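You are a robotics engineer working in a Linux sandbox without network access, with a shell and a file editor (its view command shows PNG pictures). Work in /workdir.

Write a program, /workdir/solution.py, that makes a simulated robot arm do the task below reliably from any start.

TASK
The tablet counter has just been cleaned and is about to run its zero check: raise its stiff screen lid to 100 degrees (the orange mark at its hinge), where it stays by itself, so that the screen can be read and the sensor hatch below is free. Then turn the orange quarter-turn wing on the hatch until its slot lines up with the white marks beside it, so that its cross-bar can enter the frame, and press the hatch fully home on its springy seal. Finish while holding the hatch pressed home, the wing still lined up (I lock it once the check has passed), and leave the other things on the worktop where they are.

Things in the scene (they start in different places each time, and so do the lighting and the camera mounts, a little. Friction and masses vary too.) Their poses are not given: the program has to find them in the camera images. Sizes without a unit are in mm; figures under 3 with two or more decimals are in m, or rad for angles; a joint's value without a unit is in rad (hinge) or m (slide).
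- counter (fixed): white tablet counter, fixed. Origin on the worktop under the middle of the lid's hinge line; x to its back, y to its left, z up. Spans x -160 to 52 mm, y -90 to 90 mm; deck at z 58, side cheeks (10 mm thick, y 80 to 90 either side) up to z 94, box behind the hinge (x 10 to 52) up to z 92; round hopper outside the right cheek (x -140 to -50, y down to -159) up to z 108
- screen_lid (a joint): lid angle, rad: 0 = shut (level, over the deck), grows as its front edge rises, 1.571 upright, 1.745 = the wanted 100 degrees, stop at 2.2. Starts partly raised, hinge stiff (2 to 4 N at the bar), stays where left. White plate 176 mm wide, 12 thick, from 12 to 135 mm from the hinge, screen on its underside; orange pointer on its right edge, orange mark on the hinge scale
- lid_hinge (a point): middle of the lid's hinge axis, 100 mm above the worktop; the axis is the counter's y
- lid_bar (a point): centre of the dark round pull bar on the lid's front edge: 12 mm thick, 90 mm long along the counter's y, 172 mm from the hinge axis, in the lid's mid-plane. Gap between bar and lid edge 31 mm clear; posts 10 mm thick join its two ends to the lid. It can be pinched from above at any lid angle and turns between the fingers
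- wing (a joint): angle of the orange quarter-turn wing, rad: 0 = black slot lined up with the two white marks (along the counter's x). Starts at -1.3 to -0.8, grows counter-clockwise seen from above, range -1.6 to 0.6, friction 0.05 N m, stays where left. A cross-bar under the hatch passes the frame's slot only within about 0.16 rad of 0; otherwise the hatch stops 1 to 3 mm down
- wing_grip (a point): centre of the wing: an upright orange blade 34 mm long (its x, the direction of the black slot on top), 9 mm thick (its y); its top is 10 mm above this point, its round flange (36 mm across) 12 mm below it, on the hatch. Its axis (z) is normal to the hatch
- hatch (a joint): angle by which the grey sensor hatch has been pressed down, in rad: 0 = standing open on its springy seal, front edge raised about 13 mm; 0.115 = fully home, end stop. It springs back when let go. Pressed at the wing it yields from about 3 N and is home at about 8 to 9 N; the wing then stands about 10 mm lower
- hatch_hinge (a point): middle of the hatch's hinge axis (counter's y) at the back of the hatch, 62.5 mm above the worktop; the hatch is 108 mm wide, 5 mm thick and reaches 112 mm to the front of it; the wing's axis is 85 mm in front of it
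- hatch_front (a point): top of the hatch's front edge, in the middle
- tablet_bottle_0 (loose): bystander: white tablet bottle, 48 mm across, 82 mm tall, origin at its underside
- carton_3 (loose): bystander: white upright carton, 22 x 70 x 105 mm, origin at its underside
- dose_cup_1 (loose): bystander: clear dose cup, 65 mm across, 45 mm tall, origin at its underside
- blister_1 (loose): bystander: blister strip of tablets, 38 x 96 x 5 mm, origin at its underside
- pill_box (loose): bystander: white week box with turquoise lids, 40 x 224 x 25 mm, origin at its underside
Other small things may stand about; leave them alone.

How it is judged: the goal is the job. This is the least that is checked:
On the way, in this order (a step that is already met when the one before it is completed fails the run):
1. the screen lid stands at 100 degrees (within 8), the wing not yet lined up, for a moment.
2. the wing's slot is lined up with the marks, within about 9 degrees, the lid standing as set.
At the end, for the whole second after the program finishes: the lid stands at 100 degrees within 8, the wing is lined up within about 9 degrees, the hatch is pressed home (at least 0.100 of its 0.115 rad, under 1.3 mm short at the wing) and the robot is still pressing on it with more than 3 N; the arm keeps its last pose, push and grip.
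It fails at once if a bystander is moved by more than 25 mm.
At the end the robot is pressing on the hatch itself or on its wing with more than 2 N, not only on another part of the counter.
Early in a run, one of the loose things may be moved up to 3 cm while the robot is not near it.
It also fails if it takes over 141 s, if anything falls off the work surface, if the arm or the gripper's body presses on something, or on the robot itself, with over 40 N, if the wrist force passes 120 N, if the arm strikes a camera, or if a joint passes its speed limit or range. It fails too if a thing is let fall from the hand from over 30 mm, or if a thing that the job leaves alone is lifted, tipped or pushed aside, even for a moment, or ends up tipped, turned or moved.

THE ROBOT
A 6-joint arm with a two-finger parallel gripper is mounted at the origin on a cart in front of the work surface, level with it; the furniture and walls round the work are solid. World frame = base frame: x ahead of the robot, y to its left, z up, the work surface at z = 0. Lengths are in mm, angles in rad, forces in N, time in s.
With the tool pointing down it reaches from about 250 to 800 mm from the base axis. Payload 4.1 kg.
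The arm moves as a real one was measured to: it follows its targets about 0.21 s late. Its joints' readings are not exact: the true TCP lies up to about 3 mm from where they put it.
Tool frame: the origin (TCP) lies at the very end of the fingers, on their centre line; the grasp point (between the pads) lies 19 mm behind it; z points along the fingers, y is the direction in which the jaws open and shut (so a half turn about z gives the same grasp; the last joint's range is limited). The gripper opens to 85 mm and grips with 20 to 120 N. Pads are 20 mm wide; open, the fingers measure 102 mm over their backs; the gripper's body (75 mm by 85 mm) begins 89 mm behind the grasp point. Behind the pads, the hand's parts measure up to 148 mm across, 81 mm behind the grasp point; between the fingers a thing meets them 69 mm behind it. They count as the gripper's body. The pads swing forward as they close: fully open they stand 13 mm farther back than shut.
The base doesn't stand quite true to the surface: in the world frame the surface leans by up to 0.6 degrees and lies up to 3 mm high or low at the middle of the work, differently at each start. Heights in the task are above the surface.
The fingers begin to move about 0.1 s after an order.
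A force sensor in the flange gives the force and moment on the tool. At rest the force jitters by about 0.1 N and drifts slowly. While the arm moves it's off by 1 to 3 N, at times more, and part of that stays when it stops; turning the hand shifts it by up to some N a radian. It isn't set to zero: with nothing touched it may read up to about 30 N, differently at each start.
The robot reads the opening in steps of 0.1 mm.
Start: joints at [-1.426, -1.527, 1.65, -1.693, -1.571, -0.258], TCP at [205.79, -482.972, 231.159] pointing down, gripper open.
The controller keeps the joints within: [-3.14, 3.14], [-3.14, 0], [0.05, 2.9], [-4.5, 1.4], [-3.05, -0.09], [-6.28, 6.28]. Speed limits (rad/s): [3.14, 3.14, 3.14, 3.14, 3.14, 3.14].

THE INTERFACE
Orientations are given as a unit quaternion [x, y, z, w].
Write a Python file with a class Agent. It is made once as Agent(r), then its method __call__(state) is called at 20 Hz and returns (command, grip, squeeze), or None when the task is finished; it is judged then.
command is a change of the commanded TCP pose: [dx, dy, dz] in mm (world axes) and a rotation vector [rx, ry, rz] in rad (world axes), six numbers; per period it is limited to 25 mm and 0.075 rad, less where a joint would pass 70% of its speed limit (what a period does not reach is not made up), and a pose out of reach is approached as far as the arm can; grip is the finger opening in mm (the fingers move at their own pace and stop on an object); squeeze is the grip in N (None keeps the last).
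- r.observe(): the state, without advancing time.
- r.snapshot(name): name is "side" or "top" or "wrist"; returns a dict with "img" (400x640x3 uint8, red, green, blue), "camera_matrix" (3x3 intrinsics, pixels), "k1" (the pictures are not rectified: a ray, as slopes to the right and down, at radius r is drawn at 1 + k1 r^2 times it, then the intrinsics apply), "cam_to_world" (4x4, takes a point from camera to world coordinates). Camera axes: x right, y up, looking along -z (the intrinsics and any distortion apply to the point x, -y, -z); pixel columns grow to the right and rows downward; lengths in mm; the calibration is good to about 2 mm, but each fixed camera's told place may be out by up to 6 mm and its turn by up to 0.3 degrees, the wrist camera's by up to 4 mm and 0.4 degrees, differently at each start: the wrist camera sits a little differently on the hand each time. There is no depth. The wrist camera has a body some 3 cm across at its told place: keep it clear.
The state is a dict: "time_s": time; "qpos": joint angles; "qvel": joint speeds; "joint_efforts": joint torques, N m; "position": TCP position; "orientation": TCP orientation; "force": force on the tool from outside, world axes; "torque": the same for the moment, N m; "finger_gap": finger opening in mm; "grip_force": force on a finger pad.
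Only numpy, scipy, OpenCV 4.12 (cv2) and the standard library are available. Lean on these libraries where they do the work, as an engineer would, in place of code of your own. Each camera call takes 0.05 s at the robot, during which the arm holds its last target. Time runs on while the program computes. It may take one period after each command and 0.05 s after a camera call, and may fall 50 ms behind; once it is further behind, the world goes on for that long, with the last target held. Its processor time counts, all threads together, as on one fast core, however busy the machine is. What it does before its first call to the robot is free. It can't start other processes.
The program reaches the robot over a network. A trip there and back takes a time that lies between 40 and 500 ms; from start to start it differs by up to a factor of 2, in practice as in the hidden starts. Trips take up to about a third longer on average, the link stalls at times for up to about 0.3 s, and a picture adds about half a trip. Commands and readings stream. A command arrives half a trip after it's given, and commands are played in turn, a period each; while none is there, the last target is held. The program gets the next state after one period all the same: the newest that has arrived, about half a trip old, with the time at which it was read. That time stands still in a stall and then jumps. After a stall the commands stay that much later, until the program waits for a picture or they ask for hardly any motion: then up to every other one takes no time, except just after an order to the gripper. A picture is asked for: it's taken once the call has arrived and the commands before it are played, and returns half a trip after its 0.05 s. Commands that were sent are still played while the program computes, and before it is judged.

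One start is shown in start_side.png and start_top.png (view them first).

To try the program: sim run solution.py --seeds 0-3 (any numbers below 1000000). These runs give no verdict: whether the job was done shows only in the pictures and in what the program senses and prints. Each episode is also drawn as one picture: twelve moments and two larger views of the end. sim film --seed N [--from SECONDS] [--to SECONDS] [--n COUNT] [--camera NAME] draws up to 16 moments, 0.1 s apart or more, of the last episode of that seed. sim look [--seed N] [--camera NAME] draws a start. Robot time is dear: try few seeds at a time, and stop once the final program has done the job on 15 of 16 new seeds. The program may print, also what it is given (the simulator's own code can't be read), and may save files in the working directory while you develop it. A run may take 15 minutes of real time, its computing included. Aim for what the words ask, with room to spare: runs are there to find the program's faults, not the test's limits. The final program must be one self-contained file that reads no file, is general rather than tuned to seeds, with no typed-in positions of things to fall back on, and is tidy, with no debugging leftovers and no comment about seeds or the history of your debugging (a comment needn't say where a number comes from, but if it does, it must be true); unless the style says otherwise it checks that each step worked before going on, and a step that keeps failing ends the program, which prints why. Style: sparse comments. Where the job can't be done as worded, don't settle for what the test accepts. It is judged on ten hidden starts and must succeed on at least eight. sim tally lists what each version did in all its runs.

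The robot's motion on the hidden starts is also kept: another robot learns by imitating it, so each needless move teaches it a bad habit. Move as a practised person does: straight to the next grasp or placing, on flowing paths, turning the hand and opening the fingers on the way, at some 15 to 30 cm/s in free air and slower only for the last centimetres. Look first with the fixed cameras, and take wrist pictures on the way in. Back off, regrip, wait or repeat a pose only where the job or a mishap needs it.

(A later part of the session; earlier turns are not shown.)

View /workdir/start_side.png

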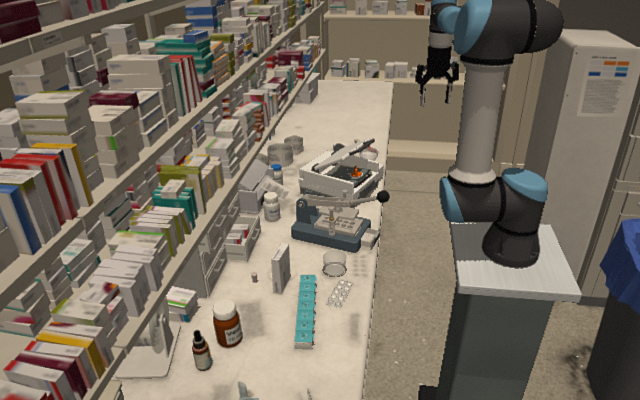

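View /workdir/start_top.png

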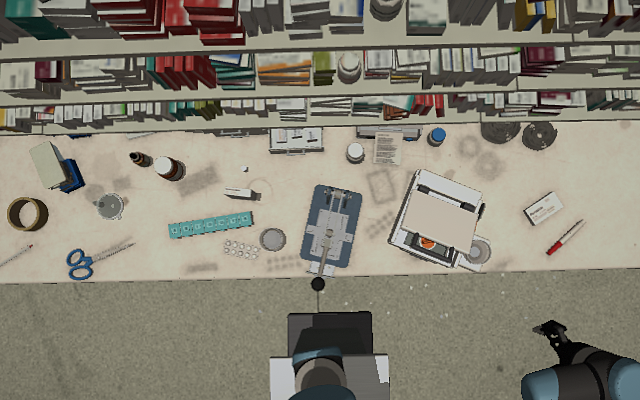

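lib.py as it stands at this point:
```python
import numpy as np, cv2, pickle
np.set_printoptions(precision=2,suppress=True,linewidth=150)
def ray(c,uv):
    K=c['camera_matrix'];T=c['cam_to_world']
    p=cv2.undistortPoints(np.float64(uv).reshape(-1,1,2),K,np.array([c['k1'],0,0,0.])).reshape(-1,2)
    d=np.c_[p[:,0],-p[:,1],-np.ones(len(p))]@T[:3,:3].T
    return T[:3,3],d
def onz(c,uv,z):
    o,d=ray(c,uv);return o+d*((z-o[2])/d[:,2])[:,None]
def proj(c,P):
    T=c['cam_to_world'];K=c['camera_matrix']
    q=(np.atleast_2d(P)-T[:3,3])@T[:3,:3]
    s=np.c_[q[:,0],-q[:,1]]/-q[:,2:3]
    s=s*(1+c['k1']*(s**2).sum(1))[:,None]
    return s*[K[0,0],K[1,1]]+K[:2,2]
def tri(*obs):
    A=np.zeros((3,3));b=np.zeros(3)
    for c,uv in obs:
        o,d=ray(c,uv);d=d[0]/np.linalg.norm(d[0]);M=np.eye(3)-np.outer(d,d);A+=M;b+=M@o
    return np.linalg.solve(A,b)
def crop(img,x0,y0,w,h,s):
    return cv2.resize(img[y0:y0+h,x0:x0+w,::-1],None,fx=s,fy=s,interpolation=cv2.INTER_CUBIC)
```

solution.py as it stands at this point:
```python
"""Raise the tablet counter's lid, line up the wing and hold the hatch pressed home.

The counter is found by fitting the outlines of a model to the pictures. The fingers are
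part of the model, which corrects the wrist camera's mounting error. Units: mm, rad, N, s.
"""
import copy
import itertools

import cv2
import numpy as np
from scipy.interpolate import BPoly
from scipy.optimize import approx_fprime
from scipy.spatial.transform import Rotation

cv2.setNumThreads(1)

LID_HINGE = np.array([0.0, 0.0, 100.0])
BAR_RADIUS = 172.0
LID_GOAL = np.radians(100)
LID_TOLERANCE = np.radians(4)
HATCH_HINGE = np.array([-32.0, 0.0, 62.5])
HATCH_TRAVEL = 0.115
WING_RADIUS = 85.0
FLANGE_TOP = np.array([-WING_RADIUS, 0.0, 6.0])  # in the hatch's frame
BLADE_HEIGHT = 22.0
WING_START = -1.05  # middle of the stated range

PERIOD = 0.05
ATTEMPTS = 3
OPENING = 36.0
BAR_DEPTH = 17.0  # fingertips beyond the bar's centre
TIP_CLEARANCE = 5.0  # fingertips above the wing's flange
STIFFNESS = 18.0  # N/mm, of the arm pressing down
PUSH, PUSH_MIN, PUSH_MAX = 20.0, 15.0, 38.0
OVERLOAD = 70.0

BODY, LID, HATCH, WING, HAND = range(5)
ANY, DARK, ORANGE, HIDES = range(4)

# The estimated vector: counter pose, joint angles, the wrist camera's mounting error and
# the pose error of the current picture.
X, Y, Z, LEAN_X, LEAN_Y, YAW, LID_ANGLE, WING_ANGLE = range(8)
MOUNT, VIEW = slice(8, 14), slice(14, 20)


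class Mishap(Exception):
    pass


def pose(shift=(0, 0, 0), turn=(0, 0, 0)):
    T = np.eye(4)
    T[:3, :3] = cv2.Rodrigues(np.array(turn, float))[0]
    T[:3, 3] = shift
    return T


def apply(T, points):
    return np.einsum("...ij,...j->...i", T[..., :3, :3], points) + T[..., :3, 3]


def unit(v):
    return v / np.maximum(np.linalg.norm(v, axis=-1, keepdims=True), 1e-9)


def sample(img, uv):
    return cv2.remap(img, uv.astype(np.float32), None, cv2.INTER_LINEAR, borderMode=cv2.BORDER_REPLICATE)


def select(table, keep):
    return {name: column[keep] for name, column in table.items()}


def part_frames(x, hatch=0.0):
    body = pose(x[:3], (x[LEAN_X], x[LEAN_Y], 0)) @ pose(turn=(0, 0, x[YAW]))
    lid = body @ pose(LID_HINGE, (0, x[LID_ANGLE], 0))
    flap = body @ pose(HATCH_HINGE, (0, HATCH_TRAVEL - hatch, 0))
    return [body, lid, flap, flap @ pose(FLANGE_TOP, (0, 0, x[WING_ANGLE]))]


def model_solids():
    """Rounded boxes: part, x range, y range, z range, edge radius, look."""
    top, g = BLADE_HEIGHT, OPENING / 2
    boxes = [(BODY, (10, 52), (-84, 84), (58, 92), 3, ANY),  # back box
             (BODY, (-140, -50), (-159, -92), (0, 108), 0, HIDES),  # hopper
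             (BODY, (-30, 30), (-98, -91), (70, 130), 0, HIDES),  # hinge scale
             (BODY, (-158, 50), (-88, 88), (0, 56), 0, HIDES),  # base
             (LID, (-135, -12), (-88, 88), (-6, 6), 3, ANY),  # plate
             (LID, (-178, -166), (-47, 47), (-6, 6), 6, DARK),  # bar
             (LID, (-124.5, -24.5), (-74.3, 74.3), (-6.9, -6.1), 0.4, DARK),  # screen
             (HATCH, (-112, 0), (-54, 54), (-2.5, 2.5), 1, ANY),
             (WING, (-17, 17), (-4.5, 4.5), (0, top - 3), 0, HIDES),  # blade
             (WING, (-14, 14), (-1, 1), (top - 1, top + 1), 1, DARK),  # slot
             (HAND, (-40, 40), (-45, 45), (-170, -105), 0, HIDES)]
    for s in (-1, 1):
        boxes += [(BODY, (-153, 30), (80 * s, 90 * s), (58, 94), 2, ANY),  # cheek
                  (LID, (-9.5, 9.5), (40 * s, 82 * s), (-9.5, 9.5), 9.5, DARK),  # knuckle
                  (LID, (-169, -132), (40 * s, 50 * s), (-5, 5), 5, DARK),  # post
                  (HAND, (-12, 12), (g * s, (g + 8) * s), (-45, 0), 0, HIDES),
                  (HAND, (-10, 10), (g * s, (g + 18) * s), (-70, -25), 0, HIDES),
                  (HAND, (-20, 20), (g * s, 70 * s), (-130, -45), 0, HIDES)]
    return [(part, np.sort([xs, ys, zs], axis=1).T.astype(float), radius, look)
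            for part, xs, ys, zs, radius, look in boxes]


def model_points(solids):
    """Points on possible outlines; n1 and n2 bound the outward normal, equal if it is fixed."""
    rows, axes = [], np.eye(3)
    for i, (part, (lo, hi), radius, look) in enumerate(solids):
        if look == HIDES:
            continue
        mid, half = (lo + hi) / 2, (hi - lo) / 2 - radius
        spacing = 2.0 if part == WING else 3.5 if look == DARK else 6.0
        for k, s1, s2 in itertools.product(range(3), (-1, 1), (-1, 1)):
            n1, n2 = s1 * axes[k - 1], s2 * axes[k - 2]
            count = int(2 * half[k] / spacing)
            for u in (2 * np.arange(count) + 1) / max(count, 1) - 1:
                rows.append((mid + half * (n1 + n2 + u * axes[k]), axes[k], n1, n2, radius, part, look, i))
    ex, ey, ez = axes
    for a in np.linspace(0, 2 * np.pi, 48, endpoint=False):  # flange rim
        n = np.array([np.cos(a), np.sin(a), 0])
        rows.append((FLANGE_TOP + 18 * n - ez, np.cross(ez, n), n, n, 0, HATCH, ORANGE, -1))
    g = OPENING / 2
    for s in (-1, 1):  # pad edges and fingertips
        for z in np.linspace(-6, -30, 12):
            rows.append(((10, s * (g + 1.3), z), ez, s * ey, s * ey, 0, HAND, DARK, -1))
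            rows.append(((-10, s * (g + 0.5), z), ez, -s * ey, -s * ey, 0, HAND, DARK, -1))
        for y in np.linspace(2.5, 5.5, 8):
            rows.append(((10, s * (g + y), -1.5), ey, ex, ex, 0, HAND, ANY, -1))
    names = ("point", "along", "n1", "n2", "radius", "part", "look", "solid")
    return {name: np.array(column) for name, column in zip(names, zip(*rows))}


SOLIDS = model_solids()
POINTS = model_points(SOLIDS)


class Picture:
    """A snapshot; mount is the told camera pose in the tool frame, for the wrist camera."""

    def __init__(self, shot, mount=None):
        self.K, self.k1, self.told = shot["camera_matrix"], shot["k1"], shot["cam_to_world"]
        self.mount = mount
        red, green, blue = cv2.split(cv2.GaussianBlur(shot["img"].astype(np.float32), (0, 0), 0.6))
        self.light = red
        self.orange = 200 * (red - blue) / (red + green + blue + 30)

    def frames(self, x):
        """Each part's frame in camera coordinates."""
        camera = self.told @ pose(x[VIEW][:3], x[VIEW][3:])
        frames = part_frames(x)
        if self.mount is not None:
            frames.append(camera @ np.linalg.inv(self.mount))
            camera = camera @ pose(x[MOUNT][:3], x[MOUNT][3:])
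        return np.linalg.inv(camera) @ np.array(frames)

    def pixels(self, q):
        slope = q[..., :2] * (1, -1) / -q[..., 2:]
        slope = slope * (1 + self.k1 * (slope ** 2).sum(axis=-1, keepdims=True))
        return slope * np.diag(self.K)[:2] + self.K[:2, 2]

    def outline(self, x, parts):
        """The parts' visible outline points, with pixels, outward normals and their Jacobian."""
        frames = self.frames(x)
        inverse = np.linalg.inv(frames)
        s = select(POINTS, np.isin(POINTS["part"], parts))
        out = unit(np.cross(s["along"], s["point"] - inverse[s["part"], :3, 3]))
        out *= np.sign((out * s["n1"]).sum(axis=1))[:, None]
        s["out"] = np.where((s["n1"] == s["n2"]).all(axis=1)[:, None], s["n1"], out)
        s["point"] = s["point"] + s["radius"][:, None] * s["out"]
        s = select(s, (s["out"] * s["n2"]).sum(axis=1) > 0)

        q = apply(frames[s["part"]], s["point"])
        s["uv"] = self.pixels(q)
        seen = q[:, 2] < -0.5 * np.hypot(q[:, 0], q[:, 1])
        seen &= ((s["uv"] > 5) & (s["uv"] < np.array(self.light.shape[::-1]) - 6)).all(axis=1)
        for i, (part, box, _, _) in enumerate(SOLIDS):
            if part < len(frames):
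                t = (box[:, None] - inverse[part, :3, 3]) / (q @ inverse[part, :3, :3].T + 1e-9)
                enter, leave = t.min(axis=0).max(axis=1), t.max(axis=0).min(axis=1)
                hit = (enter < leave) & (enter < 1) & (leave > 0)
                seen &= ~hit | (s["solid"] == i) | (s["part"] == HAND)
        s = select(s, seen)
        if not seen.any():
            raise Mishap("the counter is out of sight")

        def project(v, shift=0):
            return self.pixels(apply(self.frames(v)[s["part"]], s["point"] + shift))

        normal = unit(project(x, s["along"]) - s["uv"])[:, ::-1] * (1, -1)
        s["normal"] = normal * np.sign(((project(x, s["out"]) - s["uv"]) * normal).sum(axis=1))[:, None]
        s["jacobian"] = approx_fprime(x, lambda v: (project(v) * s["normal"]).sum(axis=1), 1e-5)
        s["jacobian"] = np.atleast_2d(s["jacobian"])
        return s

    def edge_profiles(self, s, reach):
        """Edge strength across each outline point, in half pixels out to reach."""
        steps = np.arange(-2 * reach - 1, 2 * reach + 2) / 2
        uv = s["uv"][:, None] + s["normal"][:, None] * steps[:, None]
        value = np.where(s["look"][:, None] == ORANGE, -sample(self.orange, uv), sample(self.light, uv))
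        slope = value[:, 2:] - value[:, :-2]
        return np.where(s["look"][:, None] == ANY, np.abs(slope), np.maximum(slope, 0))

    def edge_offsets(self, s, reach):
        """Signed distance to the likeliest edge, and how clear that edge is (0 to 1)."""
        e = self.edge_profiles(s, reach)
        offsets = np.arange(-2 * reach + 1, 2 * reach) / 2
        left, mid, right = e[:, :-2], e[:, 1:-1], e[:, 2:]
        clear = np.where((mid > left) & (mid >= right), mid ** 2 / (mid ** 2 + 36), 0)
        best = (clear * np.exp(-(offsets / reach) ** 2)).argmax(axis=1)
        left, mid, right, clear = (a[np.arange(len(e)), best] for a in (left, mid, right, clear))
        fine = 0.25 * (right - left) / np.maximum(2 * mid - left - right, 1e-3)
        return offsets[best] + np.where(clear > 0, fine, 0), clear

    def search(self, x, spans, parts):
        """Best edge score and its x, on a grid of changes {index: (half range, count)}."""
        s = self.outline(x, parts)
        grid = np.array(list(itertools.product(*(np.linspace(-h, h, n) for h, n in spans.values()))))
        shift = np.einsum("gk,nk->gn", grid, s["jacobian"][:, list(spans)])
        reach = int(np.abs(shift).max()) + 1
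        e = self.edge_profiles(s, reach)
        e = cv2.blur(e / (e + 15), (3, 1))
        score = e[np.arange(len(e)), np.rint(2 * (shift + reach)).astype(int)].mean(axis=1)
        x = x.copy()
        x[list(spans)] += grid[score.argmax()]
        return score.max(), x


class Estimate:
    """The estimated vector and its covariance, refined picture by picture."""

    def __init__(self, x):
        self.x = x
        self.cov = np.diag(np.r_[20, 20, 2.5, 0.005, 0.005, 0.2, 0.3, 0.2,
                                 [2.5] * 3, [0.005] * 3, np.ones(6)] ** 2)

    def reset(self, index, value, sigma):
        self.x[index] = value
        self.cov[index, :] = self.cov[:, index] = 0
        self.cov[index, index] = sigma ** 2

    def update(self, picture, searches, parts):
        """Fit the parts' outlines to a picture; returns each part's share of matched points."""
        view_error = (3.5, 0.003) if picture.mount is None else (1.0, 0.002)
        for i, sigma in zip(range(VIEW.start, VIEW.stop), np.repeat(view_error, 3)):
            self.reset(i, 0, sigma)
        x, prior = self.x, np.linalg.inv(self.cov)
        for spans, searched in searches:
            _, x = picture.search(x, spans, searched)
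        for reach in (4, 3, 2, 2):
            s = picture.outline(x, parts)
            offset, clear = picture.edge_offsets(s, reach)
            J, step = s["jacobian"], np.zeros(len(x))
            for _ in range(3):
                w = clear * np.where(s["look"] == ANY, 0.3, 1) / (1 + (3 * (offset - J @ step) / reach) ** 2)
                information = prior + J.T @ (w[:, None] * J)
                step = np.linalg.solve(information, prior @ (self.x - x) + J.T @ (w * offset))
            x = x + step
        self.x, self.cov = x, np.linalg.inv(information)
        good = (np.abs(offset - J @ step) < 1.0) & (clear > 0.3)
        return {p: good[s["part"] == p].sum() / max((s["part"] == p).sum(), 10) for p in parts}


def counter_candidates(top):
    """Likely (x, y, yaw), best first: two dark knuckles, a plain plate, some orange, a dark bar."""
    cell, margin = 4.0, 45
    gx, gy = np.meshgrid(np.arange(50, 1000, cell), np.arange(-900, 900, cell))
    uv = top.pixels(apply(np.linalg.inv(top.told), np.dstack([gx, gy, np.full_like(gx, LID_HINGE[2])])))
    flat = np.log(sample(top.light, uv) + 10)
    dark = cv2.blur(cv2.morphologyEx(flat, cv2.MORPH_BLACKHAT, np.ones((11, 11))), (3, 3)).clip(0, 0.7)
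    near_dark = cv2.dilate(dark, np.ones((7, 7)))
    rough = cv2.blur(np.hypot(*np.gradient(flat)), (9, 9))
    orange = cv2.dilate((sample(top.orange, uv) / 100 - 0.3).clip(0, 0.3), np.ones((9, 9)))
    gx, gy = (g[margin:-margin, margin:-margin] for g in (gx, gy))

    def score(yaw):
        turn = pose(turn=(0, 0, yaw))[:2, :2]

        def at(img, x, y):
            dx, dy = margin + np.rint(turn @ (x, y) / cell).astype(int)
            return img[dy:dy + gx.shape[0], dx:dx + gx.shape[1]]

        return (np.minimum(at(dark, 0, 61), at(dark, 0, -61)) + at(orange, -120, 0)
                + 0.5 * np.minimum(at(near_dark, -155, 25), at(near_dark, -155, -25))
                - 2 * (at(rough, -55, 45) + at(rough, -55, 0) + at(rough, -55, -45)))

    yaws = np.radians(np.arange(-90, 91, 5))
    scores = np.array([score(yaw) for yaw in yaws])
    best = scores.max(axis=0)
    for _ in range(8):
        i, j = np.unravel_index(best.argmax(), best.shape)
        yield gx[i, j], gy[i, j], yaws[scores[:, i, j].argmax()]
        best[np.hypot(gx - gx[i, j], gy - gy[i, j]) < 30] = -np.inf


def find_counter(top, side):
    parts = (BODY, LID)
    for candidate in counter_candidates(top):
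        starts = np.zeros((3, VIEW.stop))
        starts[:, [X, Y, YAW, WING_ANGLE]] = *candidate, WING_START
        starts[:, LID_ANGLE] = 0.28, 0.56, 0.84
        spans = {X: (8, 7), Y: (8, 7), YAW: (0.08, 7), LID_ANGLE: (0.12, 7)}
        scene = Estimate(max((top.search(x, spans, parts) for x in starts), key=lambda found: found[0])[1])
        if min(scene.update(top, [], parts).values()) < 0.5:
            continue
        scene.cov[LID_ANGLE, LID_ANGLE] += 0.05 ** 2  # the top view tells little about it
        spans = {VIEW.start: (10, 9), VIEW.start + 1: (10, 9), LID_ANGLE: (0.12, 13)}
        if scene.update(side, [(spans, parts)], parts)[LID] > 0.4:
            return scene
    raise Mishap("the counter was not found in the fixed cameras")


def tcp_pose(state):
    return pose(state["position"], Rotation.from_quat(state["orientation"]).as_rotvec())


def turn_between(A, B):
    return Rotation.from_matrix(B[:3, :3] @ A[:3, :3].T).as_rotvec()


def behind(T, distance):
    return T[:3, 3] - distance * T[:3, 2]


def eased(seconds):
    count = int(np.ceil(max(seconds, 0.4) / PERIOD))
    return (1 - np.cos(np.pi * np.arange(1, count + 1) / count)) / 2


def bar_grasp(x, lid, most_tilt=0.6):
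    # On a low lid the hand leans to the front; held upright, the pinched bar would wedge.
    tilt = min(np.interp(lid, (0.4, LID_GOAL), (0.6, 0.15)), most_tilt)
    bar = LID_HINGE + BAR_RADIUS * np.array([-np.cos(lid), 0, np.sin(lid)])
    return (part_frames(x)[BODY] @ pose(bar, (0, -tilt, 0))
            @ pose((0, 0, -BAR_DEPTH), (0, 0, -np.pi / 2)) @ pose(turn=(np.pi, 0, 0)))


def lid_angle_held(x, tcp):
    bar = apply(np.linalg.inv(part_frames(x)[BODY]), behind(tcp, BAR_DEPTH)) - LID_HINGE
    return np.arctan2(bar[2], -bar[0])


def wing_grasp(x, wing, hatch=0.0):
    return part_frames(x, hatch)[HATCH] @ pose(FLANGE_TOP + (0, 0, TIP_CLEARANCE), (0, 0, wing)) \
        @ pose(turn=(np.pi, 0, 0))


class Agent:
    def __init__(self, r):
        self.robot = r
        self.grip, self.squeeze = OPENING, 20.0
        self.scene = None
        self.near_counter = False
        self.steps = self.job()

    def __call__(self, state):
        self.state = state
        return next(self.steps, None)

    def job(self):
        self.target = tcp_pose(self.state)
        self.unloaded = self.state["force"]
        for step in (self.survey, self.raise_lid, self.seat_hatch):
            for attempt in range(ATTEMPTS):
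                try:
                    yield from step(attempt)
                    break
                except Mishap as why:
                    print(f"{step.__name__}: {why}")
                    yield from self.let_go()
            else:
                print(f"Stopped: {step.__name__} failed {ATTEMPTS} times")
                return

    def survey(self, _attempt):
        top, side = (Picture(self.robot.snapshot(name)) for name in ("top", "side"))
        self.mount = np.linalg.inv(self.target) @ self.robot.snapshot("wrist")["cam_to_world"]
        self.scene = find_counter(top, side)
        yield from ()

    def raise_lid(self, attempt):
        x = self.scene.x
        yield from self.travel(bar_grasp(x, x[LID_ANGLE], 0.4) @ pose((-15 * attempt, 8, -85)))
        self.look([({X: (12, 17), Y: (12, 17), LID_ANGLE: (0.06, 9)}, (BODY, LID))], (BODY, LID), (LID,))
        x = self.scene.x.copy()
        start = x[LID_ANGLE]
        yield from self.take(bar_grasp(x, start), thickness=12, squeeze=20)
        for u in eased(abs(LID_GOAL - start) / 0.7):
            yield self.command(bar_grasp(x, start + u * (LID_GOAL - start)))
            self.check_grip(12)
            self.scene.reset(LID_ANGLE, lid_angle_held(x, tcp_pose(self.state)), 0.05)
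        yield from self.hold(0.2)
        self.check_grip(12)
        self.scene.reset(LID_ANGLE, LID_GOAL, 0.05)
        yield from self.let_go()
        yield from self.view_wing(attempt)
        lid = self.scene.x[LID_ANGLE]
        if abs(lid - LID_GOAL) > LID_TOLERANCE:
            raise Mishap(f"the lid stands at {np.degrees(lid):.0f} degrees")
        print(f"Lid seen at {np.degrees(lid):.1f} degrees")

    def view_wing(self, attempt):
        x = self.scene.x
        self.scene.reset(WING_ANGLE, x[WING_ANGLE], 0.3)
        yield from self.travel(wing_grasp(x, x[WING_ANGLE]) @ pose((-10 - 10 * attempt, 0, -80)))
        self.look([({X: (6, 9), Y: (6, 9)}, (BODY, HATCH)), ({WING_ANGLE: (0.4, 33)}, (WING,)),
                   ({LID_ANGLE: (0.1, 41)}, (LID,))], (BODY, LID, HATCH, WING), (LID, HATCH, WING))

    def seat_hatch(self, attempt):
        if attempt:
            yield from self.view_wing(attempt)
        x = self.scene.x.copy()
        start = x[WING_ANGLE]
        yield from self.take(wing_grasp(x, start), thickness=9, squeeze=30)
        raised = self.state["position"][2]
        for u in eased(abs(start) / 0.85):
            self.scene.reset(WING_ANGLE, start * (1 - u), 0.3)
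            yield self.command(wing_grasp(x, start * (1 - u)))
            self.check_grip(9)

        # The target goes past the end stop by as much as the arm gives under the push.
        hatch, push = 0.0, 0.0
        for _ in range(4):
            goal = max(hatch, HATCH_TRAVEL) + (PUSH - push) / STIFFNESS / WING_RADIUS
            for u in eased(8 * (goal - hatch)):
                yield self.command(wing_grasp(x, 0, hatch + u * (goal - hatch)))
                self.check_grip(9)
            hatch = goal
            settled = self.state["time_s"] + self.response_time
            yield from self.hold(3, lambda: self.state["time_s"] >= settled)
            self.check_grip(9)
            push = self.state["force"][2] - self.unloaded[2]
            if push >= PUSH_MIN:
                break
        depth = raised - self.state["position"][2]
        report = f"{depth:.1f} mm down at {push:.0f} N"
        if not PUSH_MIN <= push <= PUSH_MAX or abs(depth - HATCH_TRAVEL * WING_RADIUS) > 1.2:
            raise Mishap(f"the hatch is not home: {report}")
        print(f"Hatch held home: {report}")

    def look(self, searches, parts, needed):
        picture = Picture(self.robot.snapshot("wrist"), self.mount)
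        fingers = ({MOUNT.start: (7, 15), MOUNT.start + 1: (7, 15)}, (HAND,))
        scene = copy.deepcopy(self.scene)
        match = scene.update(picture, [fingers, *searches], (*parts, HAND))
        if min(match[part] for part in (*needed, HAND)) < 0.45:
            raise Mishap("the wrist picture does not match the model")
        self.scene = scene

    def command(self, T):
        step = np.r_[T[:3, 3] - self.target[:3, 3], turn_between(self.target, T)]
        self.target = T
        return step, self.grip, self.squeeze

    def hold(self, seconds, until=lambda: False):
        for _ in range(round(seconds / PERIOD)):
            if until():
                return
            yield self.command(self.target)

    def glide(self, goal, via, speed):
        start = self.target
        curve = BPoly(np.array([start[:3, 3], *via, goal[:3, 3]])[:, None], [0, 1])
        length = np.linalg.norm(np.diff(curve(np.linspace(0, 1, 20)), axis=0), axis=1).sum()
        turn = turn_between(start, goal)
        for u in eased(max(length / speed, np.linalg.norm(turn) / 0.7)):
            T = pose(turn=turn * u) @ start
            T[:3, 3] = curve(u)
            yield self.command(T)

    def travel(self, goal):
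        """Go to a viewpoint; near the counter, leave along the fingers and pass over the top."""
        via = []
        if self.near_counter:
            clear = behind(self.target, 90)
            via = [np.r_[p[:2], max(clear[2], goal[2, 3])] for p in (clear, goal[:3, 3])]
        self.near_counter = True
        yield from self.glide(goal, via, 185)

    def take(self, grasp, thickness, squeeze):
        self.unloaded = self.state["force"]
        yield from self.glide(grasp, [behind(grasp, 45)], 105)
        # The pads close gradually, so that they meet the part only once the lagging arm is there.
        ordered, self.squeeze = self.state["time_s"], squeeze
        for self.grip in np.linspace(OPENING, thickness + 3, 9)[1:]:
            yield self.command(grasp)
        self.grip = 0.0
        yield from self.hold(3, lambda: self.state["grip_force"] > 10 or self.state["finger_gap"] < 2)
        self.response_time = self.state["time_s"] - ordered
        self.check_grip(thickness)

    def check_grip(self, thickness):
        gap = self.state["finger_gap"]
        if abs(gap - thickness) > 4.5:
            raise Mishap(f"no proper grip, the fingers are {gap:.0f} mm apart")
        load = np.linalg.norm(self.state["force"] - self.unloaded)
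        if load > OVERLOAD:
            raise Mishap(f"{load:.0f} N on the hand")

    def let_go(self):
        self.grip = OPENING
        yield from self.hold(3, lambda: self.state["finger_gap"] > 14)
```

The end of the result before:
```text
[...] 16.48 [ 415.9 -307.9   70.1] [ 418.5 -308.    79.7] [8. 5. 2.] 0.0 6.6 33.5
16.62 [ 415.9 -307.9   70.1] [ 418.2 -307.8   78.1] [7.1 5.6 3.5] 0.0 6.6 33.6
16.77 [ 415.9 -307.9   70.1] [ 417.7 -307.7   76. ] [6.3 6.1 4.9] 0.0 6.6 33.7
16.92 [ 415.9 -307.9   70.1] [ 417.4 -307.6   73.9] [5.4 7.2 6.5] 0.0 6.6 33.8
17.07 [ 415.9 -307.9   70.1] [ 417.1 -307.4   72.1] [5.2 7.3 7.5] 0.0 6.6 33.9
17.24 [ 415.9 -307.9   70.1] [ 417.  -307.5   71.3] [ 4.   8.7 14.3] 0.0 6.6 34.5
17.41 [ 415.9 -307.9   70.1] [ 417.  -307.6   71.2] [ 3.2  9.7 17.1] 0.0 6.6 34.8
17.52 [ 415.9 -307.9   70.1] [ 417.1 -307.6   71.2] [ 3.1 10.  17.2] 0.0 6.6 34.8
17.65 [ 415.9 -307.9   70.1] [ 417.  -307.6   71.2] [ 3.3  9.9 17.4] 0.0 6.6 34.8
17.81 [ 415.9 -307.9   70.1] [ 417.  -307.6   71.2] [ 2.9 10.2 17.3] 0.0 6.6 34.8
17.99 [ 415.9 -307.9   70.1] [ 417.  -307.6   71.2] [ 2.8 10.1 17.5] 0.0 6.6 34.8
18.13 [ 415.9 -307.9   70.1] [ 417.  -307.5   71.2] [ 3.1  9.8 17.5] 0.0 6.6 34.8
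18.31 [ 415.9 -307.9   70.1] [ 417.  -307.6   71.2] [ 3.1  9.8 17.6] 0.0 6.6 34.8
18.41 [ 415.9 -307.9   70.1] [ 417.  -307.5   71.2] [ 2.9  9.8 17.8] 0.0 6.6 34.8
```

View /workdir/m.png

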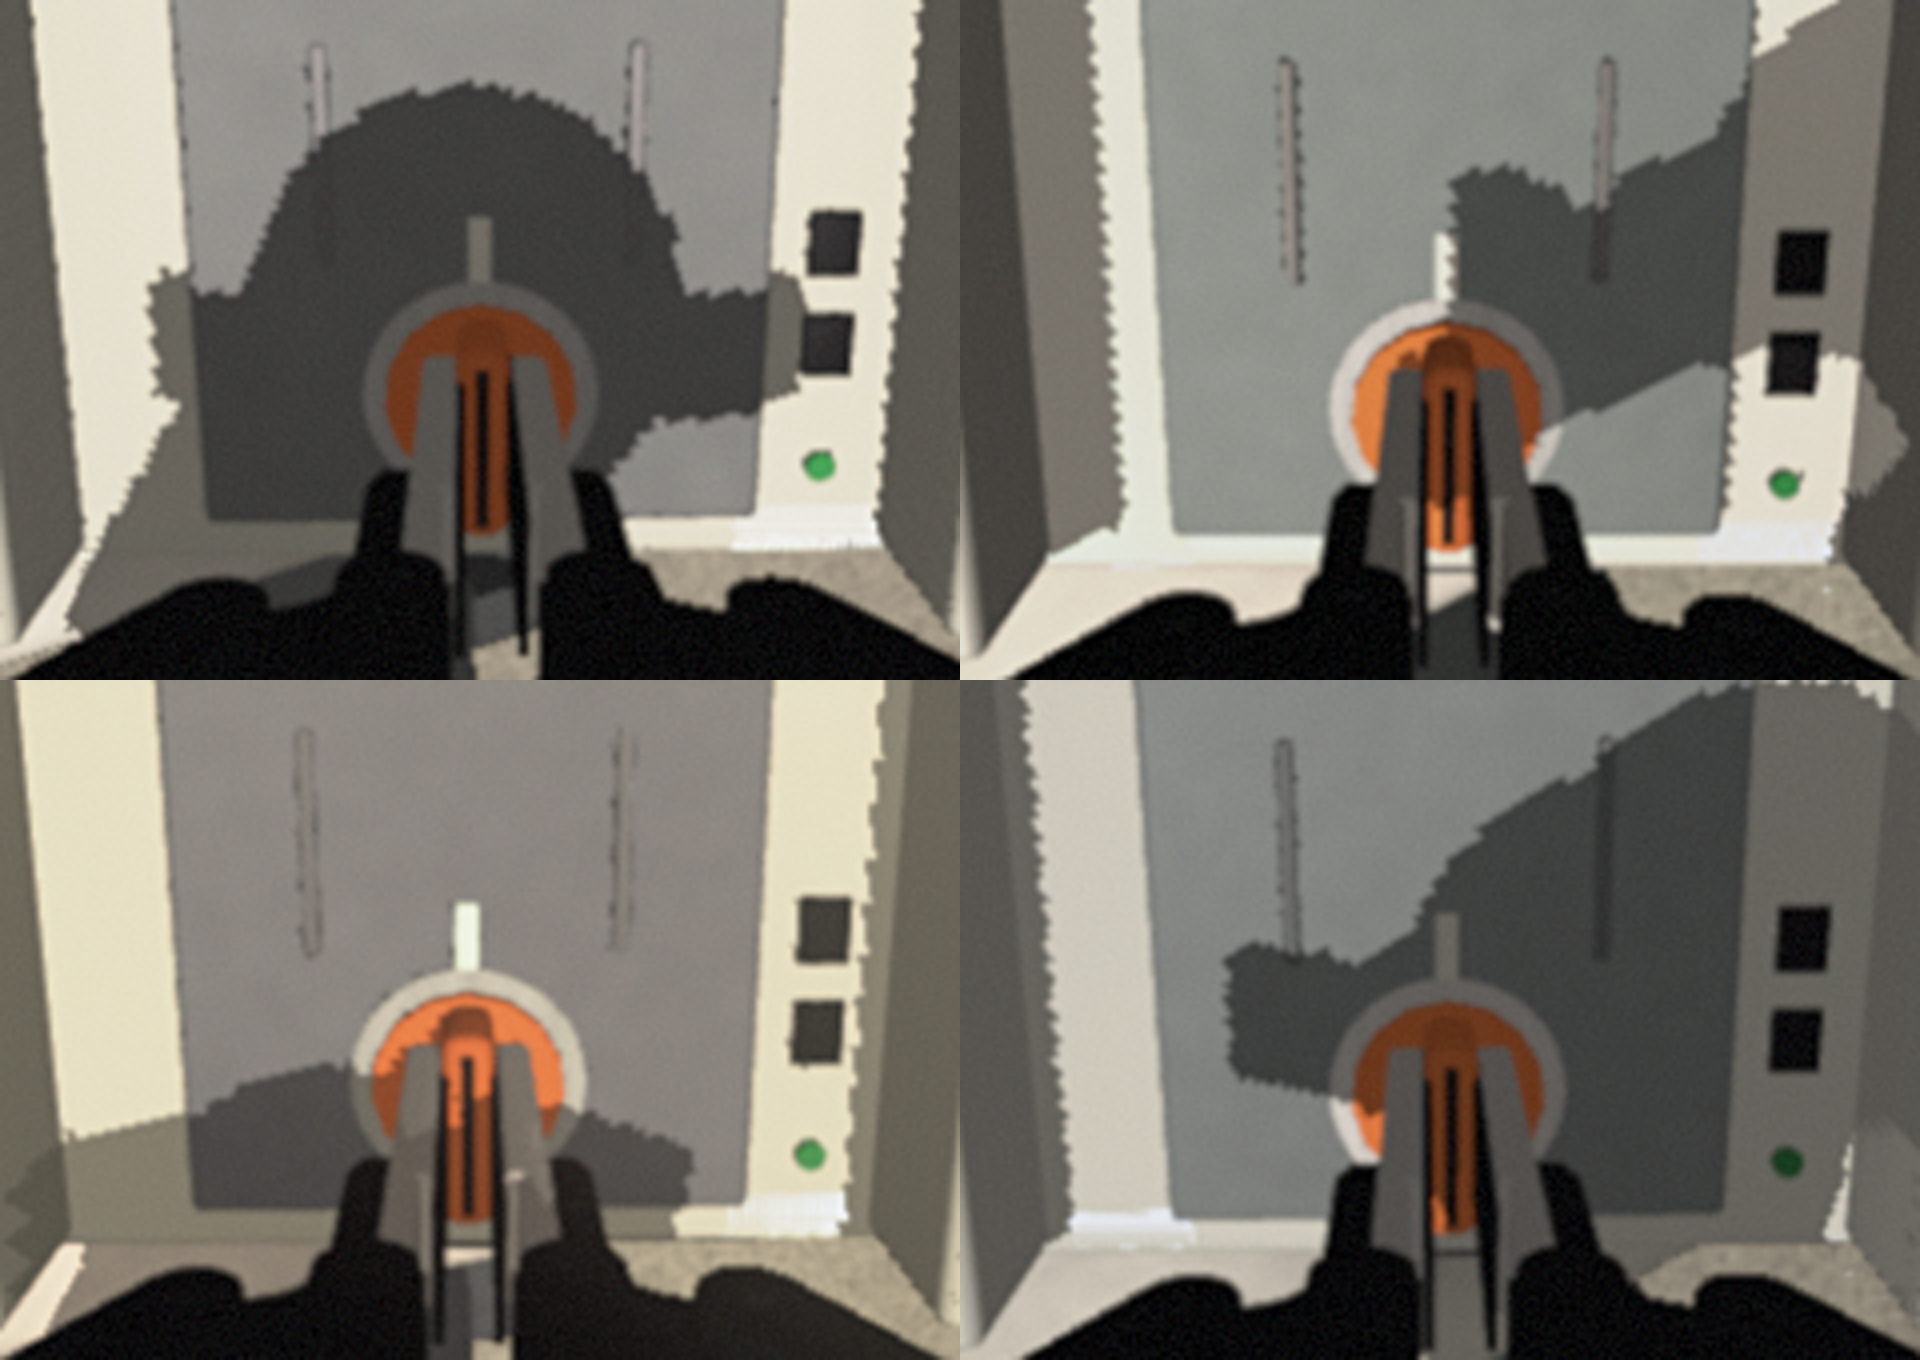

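```bash
cd /workdir; python3 - <<'E'
s=open('solution.py').read()
s=s.replace("""    def survey(self, _attempt):
""","""    def survey(self, attempt):
        if attempt:
            yield from self.hold(0.5)
""").replace("        yield from ()\n","")
open('solution.py','w').write(s)
E
cat solution.py log.py > dev.py; sim run dev.py --seeds 20-22 | grep -v drawn;  sim run dev.py --seeds 24-24 | grep -v drawn
cat > t4.py <<'E'
from lib import *
import glob, solution as S
for f in sorted(glob.glob('d/run*_*.pkl')):
    D=pickle.load(open(f,'rb'));L=D['log'];x=D['X'][2];B=S.part_frames(x)[0][:3,:3]
    gf=np.array([l[0]['grip_force'] for l in L]);F=np.array([l[0]['force'] for l in L]);P=np.array([l[0]['position'] for l in L])
    on=np.where(np.diff((gf>10)*1)==1)[0];off=np.where(np.diff((gf>10)*1)==-1)[0]
    i=on[0];f0=F[i-8:i-4].mean(0);j=on[1];f1=F[j-8:j-4].mean(0)
    print(f,'bar',(F[i+5]-f0)@B,(P[i+5]-L[i][1][:3,3])@B,'max',np.linalg.norm(F[i:off[0]]-f0,axis=1).max().round(),'wing',(F[j+5]-f1)@B,(F[-1]-f1)@B)
E
python3 t4.py
```

```text
seed 20: ran (21.35 s, 0.36 s of it while the program computed)
  peaks (forces smoothed over 0.04 s; joint_speed as a share of its limit): {'wrist_N': 24.34, 'joint_speed': 0.4}
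  printed:
    [0.6  0.77] [ 536.8 -327.3   -0.2] [ -0.04   0.04 -20.67  21.81 -60.16] [0. 0. 0.]
    [0.49 0.71] [ 539.8 -326.5    0.4] [ -0.11   0.02 -20.53  24.16 -60.16] [0. 0. 0.]
    [0.68 0.72 0.95] [ 539.2 -320.1    3. ] [ -0.16   0.08 -20.51  24.05 -60.16] [-0.8  1.1 -1.4]
    [0.72 0.8  0.78 1.   0.98] [ 539.2 -320.4    3. ] [ -0.15  -0.09 -20.61  99.67 -72.23] [-1.3  1.  -1.5]
    Lid seen at 99.7 degrees
    Hatch held home: 9.9 mm down at 20 N
    mount [  73.7   -2.  -189.2] resp 1.18 final F [-14.1   5.1  20.5]
    saved 536_327
seed 21: ran (20.01 s, 0.33 s of it while the program computed)
  peaks (forces smoothed over 0.04 s; joint_speed as a share of its limit): {'wrist_N': 25.34, 'joint_speed': 0.4}
  printed:
    [0.92 0.74] [ 573.3 -301.3   -0.6] [ -0.06   0.04 -30.18  26.47 -60.16] [0. 0. 0.]
    [0.48 0.75] [ 570.8 -299.5   -1. ] [ -0.16   0.12 -30.09  27.79 -60.16] [0. 0. 0.]
    [0.77 0.73 0.95] [ 570.1 -305.4    0.9] [ -0.32   0.2  -29.86  27.69 -60.16] [-0.8  0.5 -1.8]
    [0.94 0.76 0.86 1.   1.  ] [ 570.  -305.1    2.1] [ -0.27   0.24 -29.72  99.36 -46.41] [-0.5  0.7 -2.3]
    Lid seen at 99.4 degrees
    Hatch held home: 9.9 mm down at 21 N
    mount [  73.7   -2.  -189.2] resp 1.1 final F [-9.6  5.9 20.8]
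    saved 573_301
seed 22: ran (20.23 s, 0.29 s of it while the program computed)
  peaks (forces smoothed over 0.04 s; joint_speed as a share of its limit): {'wrist_N': 21.77, 'joint_speed': 0.39}
  printed:
    [0.68 0.86] [ 540.8 -353.6   -1.1] [ -0.1    0.07 -19.06  23.76 -60.16] [0. 0. 0.]
    [0.5  0.67] [ 540.4 -352.6   -1.5] [ -0.13   0.09 -18.88  25.74 -60.16] [0. 0. 0.]
    [0.48 0.69 1.  ] [ 543.7 -351.1   -0.5] [ -0.21   0.1  -18.36  25.55 -60.16] [-1.   1.6  1.2]
    [0.82 0.77 0.92 1.   1.  ] [ 544.7 -350.6   -0.4] [ -0.28   0.09 -18.23  98.89 -46.09] [-0.8  2.2  0.9]
    Lid seen at 98.9 degrees
    Hatch held home: 9.9 mm down at 19 N
    mount [  73.7   -2.  -189.2] resp 1.11 final F [-1.9  5.9 19.6]
    saved 540_353
3 run
seed 24: ran (20.88 s, 0.24 s of it while the program computed)
  peaks (forces smoothed over 0.04 s; joint_speed as a share of its limit): {'wrist_N': 20.62, 'joint_speed': 0.4}
  printed:
    [0.79 0.72] [ 533.9 -320.7   -0.5] [ -0.02   0.03 -21.15  20.43 -60.16] [0. 0. 0.]
    [0.6  0.61] [ 536.9 -321.5    0.4] [  0.05  -0.01 -21.2   26.59 -60.16] [0. 0. 0.]
    [0.53 0.71 0.97] [ 540.1 -328.1    0.5] [  0.04  -0.04 -21.03  26.47 -60.16] [ 2.  -2.2  0.2]
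    [0.86 0.66 0.85 1.   1.  ] [ 541.2 -328.2   -0.3] [  0.09  -0.29 -21.15  99.29 -57.99] [ 1.4 -2.2 -0.1]
    Lid seen at 99.3 degrees
    Hatch held home: 9.9 mm down at 16 N
    mount [  73.7   -2.  -189.2] resp 1.11 final F [ 1.4  4.6 15.5]
    saved 533_320
1 run
d/run525_352.pkl bar [-19.95   3.15   7.94] [-0.64 -0.12 -0.49] max 33.0 wing [2.17 2.23 1.58] [-0.91 11.33 18.08]
d/run533_320.pkl bar [-8.75  1.77  4.81] [-0.15 -0.05  0.  ] max 25.0 wing [3.29 2.72 1.74] [-0.05  5.55 16.8 ]
d/run536_327.pkl bar [-5.7   1.24  3.85] [-0.03 -0.03  0.09] max 23.0 wing [-4.55  0.19  5.47] [-15.43  -0.11  21.95]
d/run540_337.pkl bar [-11.43   0.87   6.18] [-0.2  -0.02 -0.02] max 22.0 wing [-6.54 -1.63  6.58] [-12.09   6.04  24.68]
d/run540_353.pkl bar [-3.28  1.14  2.67] [-0.01 -0.03  0.12] max 21.0 wing [-1.38  0.33  4.08] [-4.51  6.41 20.28]
d/run548_260.pkl bar [-3.63  1.48  3.16] [-0.04 -0.01  0.07] max 26.0 wing [-0.11  0.91  2.49] [-4.98  9.28 20.27]
d/run561_343.pkl bar [-4.23  0.48  2.72] [-0.03  0.01  0.08] max 18.0 wing [-3.22 -1.23  4.81] [-11.83   2.06  20.32]
d/run573_301.pkl bar [-1.06  0.21  1.52] [ 0.01 -0.01  0.11] max 27.0 wing [-4.03 -1.49  4.32] [-11.39   0.24  21.87]
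```

```bash
cd /workdir; python3 - <<'E'
s=open('solution.py').read()
old=s[s.index("        if min(scene.update(top, [], parts)"):s.index('    raise Mishap("the counter was not found')]
s=s.replace(old,'''        from_top = np.mean(list(scene.update(top, [], parts).values()))
        if from_top < 0.5:
            continue
        scene.cov[LID_ANGLE, LID_ANGLE] += 0.1 ** 2  # the top view tells little about it
        spans = {VIEW.start: (15, 13), VIEW.start + 1: (15, 13), LID_ANGLE: (0.2, 21)}
        if from_top + scene.update(side, [(spans, parts)], parts)[LID] > 1.1:
            return scene
''')
s=s.replace("{X: (12, 17), Y: (12, 17), LID_ANGLE: (0.06, 9)}","{X: (16, 23), Y: (16, 23), LID_ANGLE: (0.075, 11)}")
s=s.replace("PUSH_MAX = 20.0,","PUSH_MAX = 22.0,")
s=s.replace('''    return part_frames(x, hatch)[HATCH] @ pose(FLANGE_TOP + (0, 0, TIP_CLEARANCE), (0, 0, wing)) \\
        @ pose(turn=(np.pi, 0, 0))''','''    return (part_frames(x, hatch)[HATCH] @ pose(FLANGE_TOP + (0, 0, TIP_CLEARANCE), (0, 0, wing))
            @ pose(turn=(np.pi, 0, 0)))''')
s=s.replace('''        s["jacobian"] = approx_fprime(x, lambda v: (project(v) * s["normal"]).sum(axis=1), 1e-5)
        s["jacobian"] = np.atleast_2d(s["jacobian"])''','''        s["jacobian"] = np.atleast_2d(approx_fprime(x, lambda v: (project(v) * s["normal"]).sum(axis=1), 1e-5))''')
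s=s.replace('''        for self.grip in np.linspace(OPENING, thickness + 3, 9)[1:]:
''','''        for gap in np.linspace(OPENING, thickness + 3, 9)[1:]:
            self.grip = gap
''')
open('solution.py','w').write(s)
E
cat > t5.py <<'E'
import glob,pickle,numpy as np,solution as S,time
np.set_printoptions(precision=1,suppress=True)
rng=np.random.default_rng(0)
for f in sorted(glob.glob('d/run*_*.pkl')):
    D=pickle.load(open(f,'rb'));sh=D['shots'];M=np.linalg.inv(S.tcp_pose(D['log'][0][0]))@sh[2]['cam_to_world']
    errs=[]
    for k in range(8):
        def pert(c):
            c=dict(c);c['cam_to_world']=c['cam_to_world']@S.pose(rng.normal(0,3,3)*(k>0),rng.normal(0,.002,3)*(k>0));return c
        try:
            sc=S.find_counter(S.Picture(pert(sh[0])),S.Picture(pert(sh[1])))
            m=sc.update(S.Picture(sh[3],M),[({8:(7,15),9:(7,15)},(4,)),({0:(16,23),1:(16,23),6:(.075,11)},(0,1))],(0,1,4))
            e=S.bar_grasp(sc.x,sc.x[6])[:3,3]-S.bar_grasp(D['X'][2],D['X'][2][6])[:3,3];errs.append(np.linalg.norm(e))
        except S.Mishap as w: errs.append(-1)
    print(f,np.array(errs))
E
python3 t5.py
cat > fault.py <<'E'

_B=Agent
class Agent(_B):
    def raise_lid(s,a):
        global LID_GOAL,BAR_DEPTH
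        BAR_DEPTH=-14.0 if a==0 else 17.0
        LID_GOAL=np.radians(80 if a==1 else 100)
        yield from super().raise_lid(a)
    def view_wing(s,a):
        global LID_GOAL
        LID_GOAL=np.radians(100)
        yield from super().view_wing(a)
    def seat_hatch(s,a):
        global wing_grasp
        if a==0: wing_grasp=lambda x,w,h=0.0:_wg(x,min(w,-0.35),h)
        else: wing_grasp=_wg
        yield from super().seat_hatch(a)
_wg=wing_grasp
E
cat solution.py log.py fault.py | sed "s/run{k}/fault{k}/" > devf.py; sim run devf.py --seeds 5-5
```

```text
d/run525_352.pkl [0.2 2.5 0.4 0.6 0.6 1.1 1.4 0.4]
d/run533_320.pkl [0.3 1.5 1.  1.6 1.5 0.3 0.2 1.5]
d/run536_327.pkl [0.1 4.8 1.3 1.8 3.6 1.  2.2 0.9]
d/run540_337.pkl [0.  1.1 1.1 0.7 1.4 0.6 0.6 0.1]
d/run540_353.pkl [0.1 2.8 0.8 1.8 0.5 0.4 0.8 2.5]
d/run548_260.pkl [0.1 1.1 0.9 9.8 0.2 0.4 6.  0.3]
d/run561_343.pkl [ 0.1  0.5  0.4 15.1 17.6  8.4  0.4 14. ]
d/run573_301.pkl [0.1 4.8 4.6 0.5 0.3 1.1 1.4 7.1]
seed 5: ran (38.39 s, 0.72 s of it while the program computed)
  peaks (forces smoothed over 0.04 s; joint_speed as a share of its limit): {'wrist_N': 65.65, 'joint_speed': 0.41}
  printed:
    [0.77 0.83] [ 566.5 -279.3    0.4] [  0.06  -0.03 -25.56  20.8  -60.16] [0. 0. 0.]
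    [0.49 0.62] [ 567.3 -279.2   -0.1] [  0.11  -0.03 -25.53  20.83 -60.16] [0. 0. 0.]
    [0.71 0.67 0.98] [ 570.4 -283.4   -0.5] [  0.11  -0.06 -25.56  20.91 -60.16] [-1.3 -2.   0.3]
    raise_lid: no proper grip, the fingers are 0 mm apart
    [0.68 0.74 0.89] [ 570.6 -283.4   -0.8] [  0.13  -0.1  -25.56  20.96 -60.16] [-1.4 -2.1  0.4]
    [0.64 0.66 0.86 1.   1.  ] [ 571.3 -283.1   -1.6] [  0.05  -0.26 -25.54  79.5  -63.  ] [-1.8 -1.7  0.2]
    raise_lid: the lid stands at 79 degrees
    [0.53 0.87 1.  ] [ 571.4 -283.8   -1.4] [  0.11  -0.27 -25.61  79.4  -63.02] [-1.7 -1.8  0. ]
    [0.79 0.73 0.79 1.   1.  ] [ 571.2 -283.8   -2.1] [  0.23  -0.24 -25.66  99.04 -63.64] [-1.9 -2.1  0.2]
    Lid seen at 99.0 degrees
    seat_hatch: the hatch is not home: 11.2 mm down at 19 N
    [0.7  0.82 0.35 1.   0.98] [ 571.2 -283.6   -2.4] [  0.27  -0.2  -25.6   99.01 -20.4 ] [-2.  -2.1  0.1]
    seat_hatch: the wrist picture does not match the model
    [0.84 0.78 0.41 0.96 1.  ] [ 571.4 -283.8   -2.2] [  0.25  -0.24 -25.61  99.02 -20.43] [-1.8 -2.1  0.3]
    seat_hatch: the wrist picture does not match the model
    Stopped: seat_hatch failed 3 times
    mount [  73.7   -2.  -189.1] resp 1.04 final F [-1.7 -1.4 -0.1]
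    saved 566_279
seed 5 drawn, picture: /workdir/pics/film_13_5.png
1 run
```

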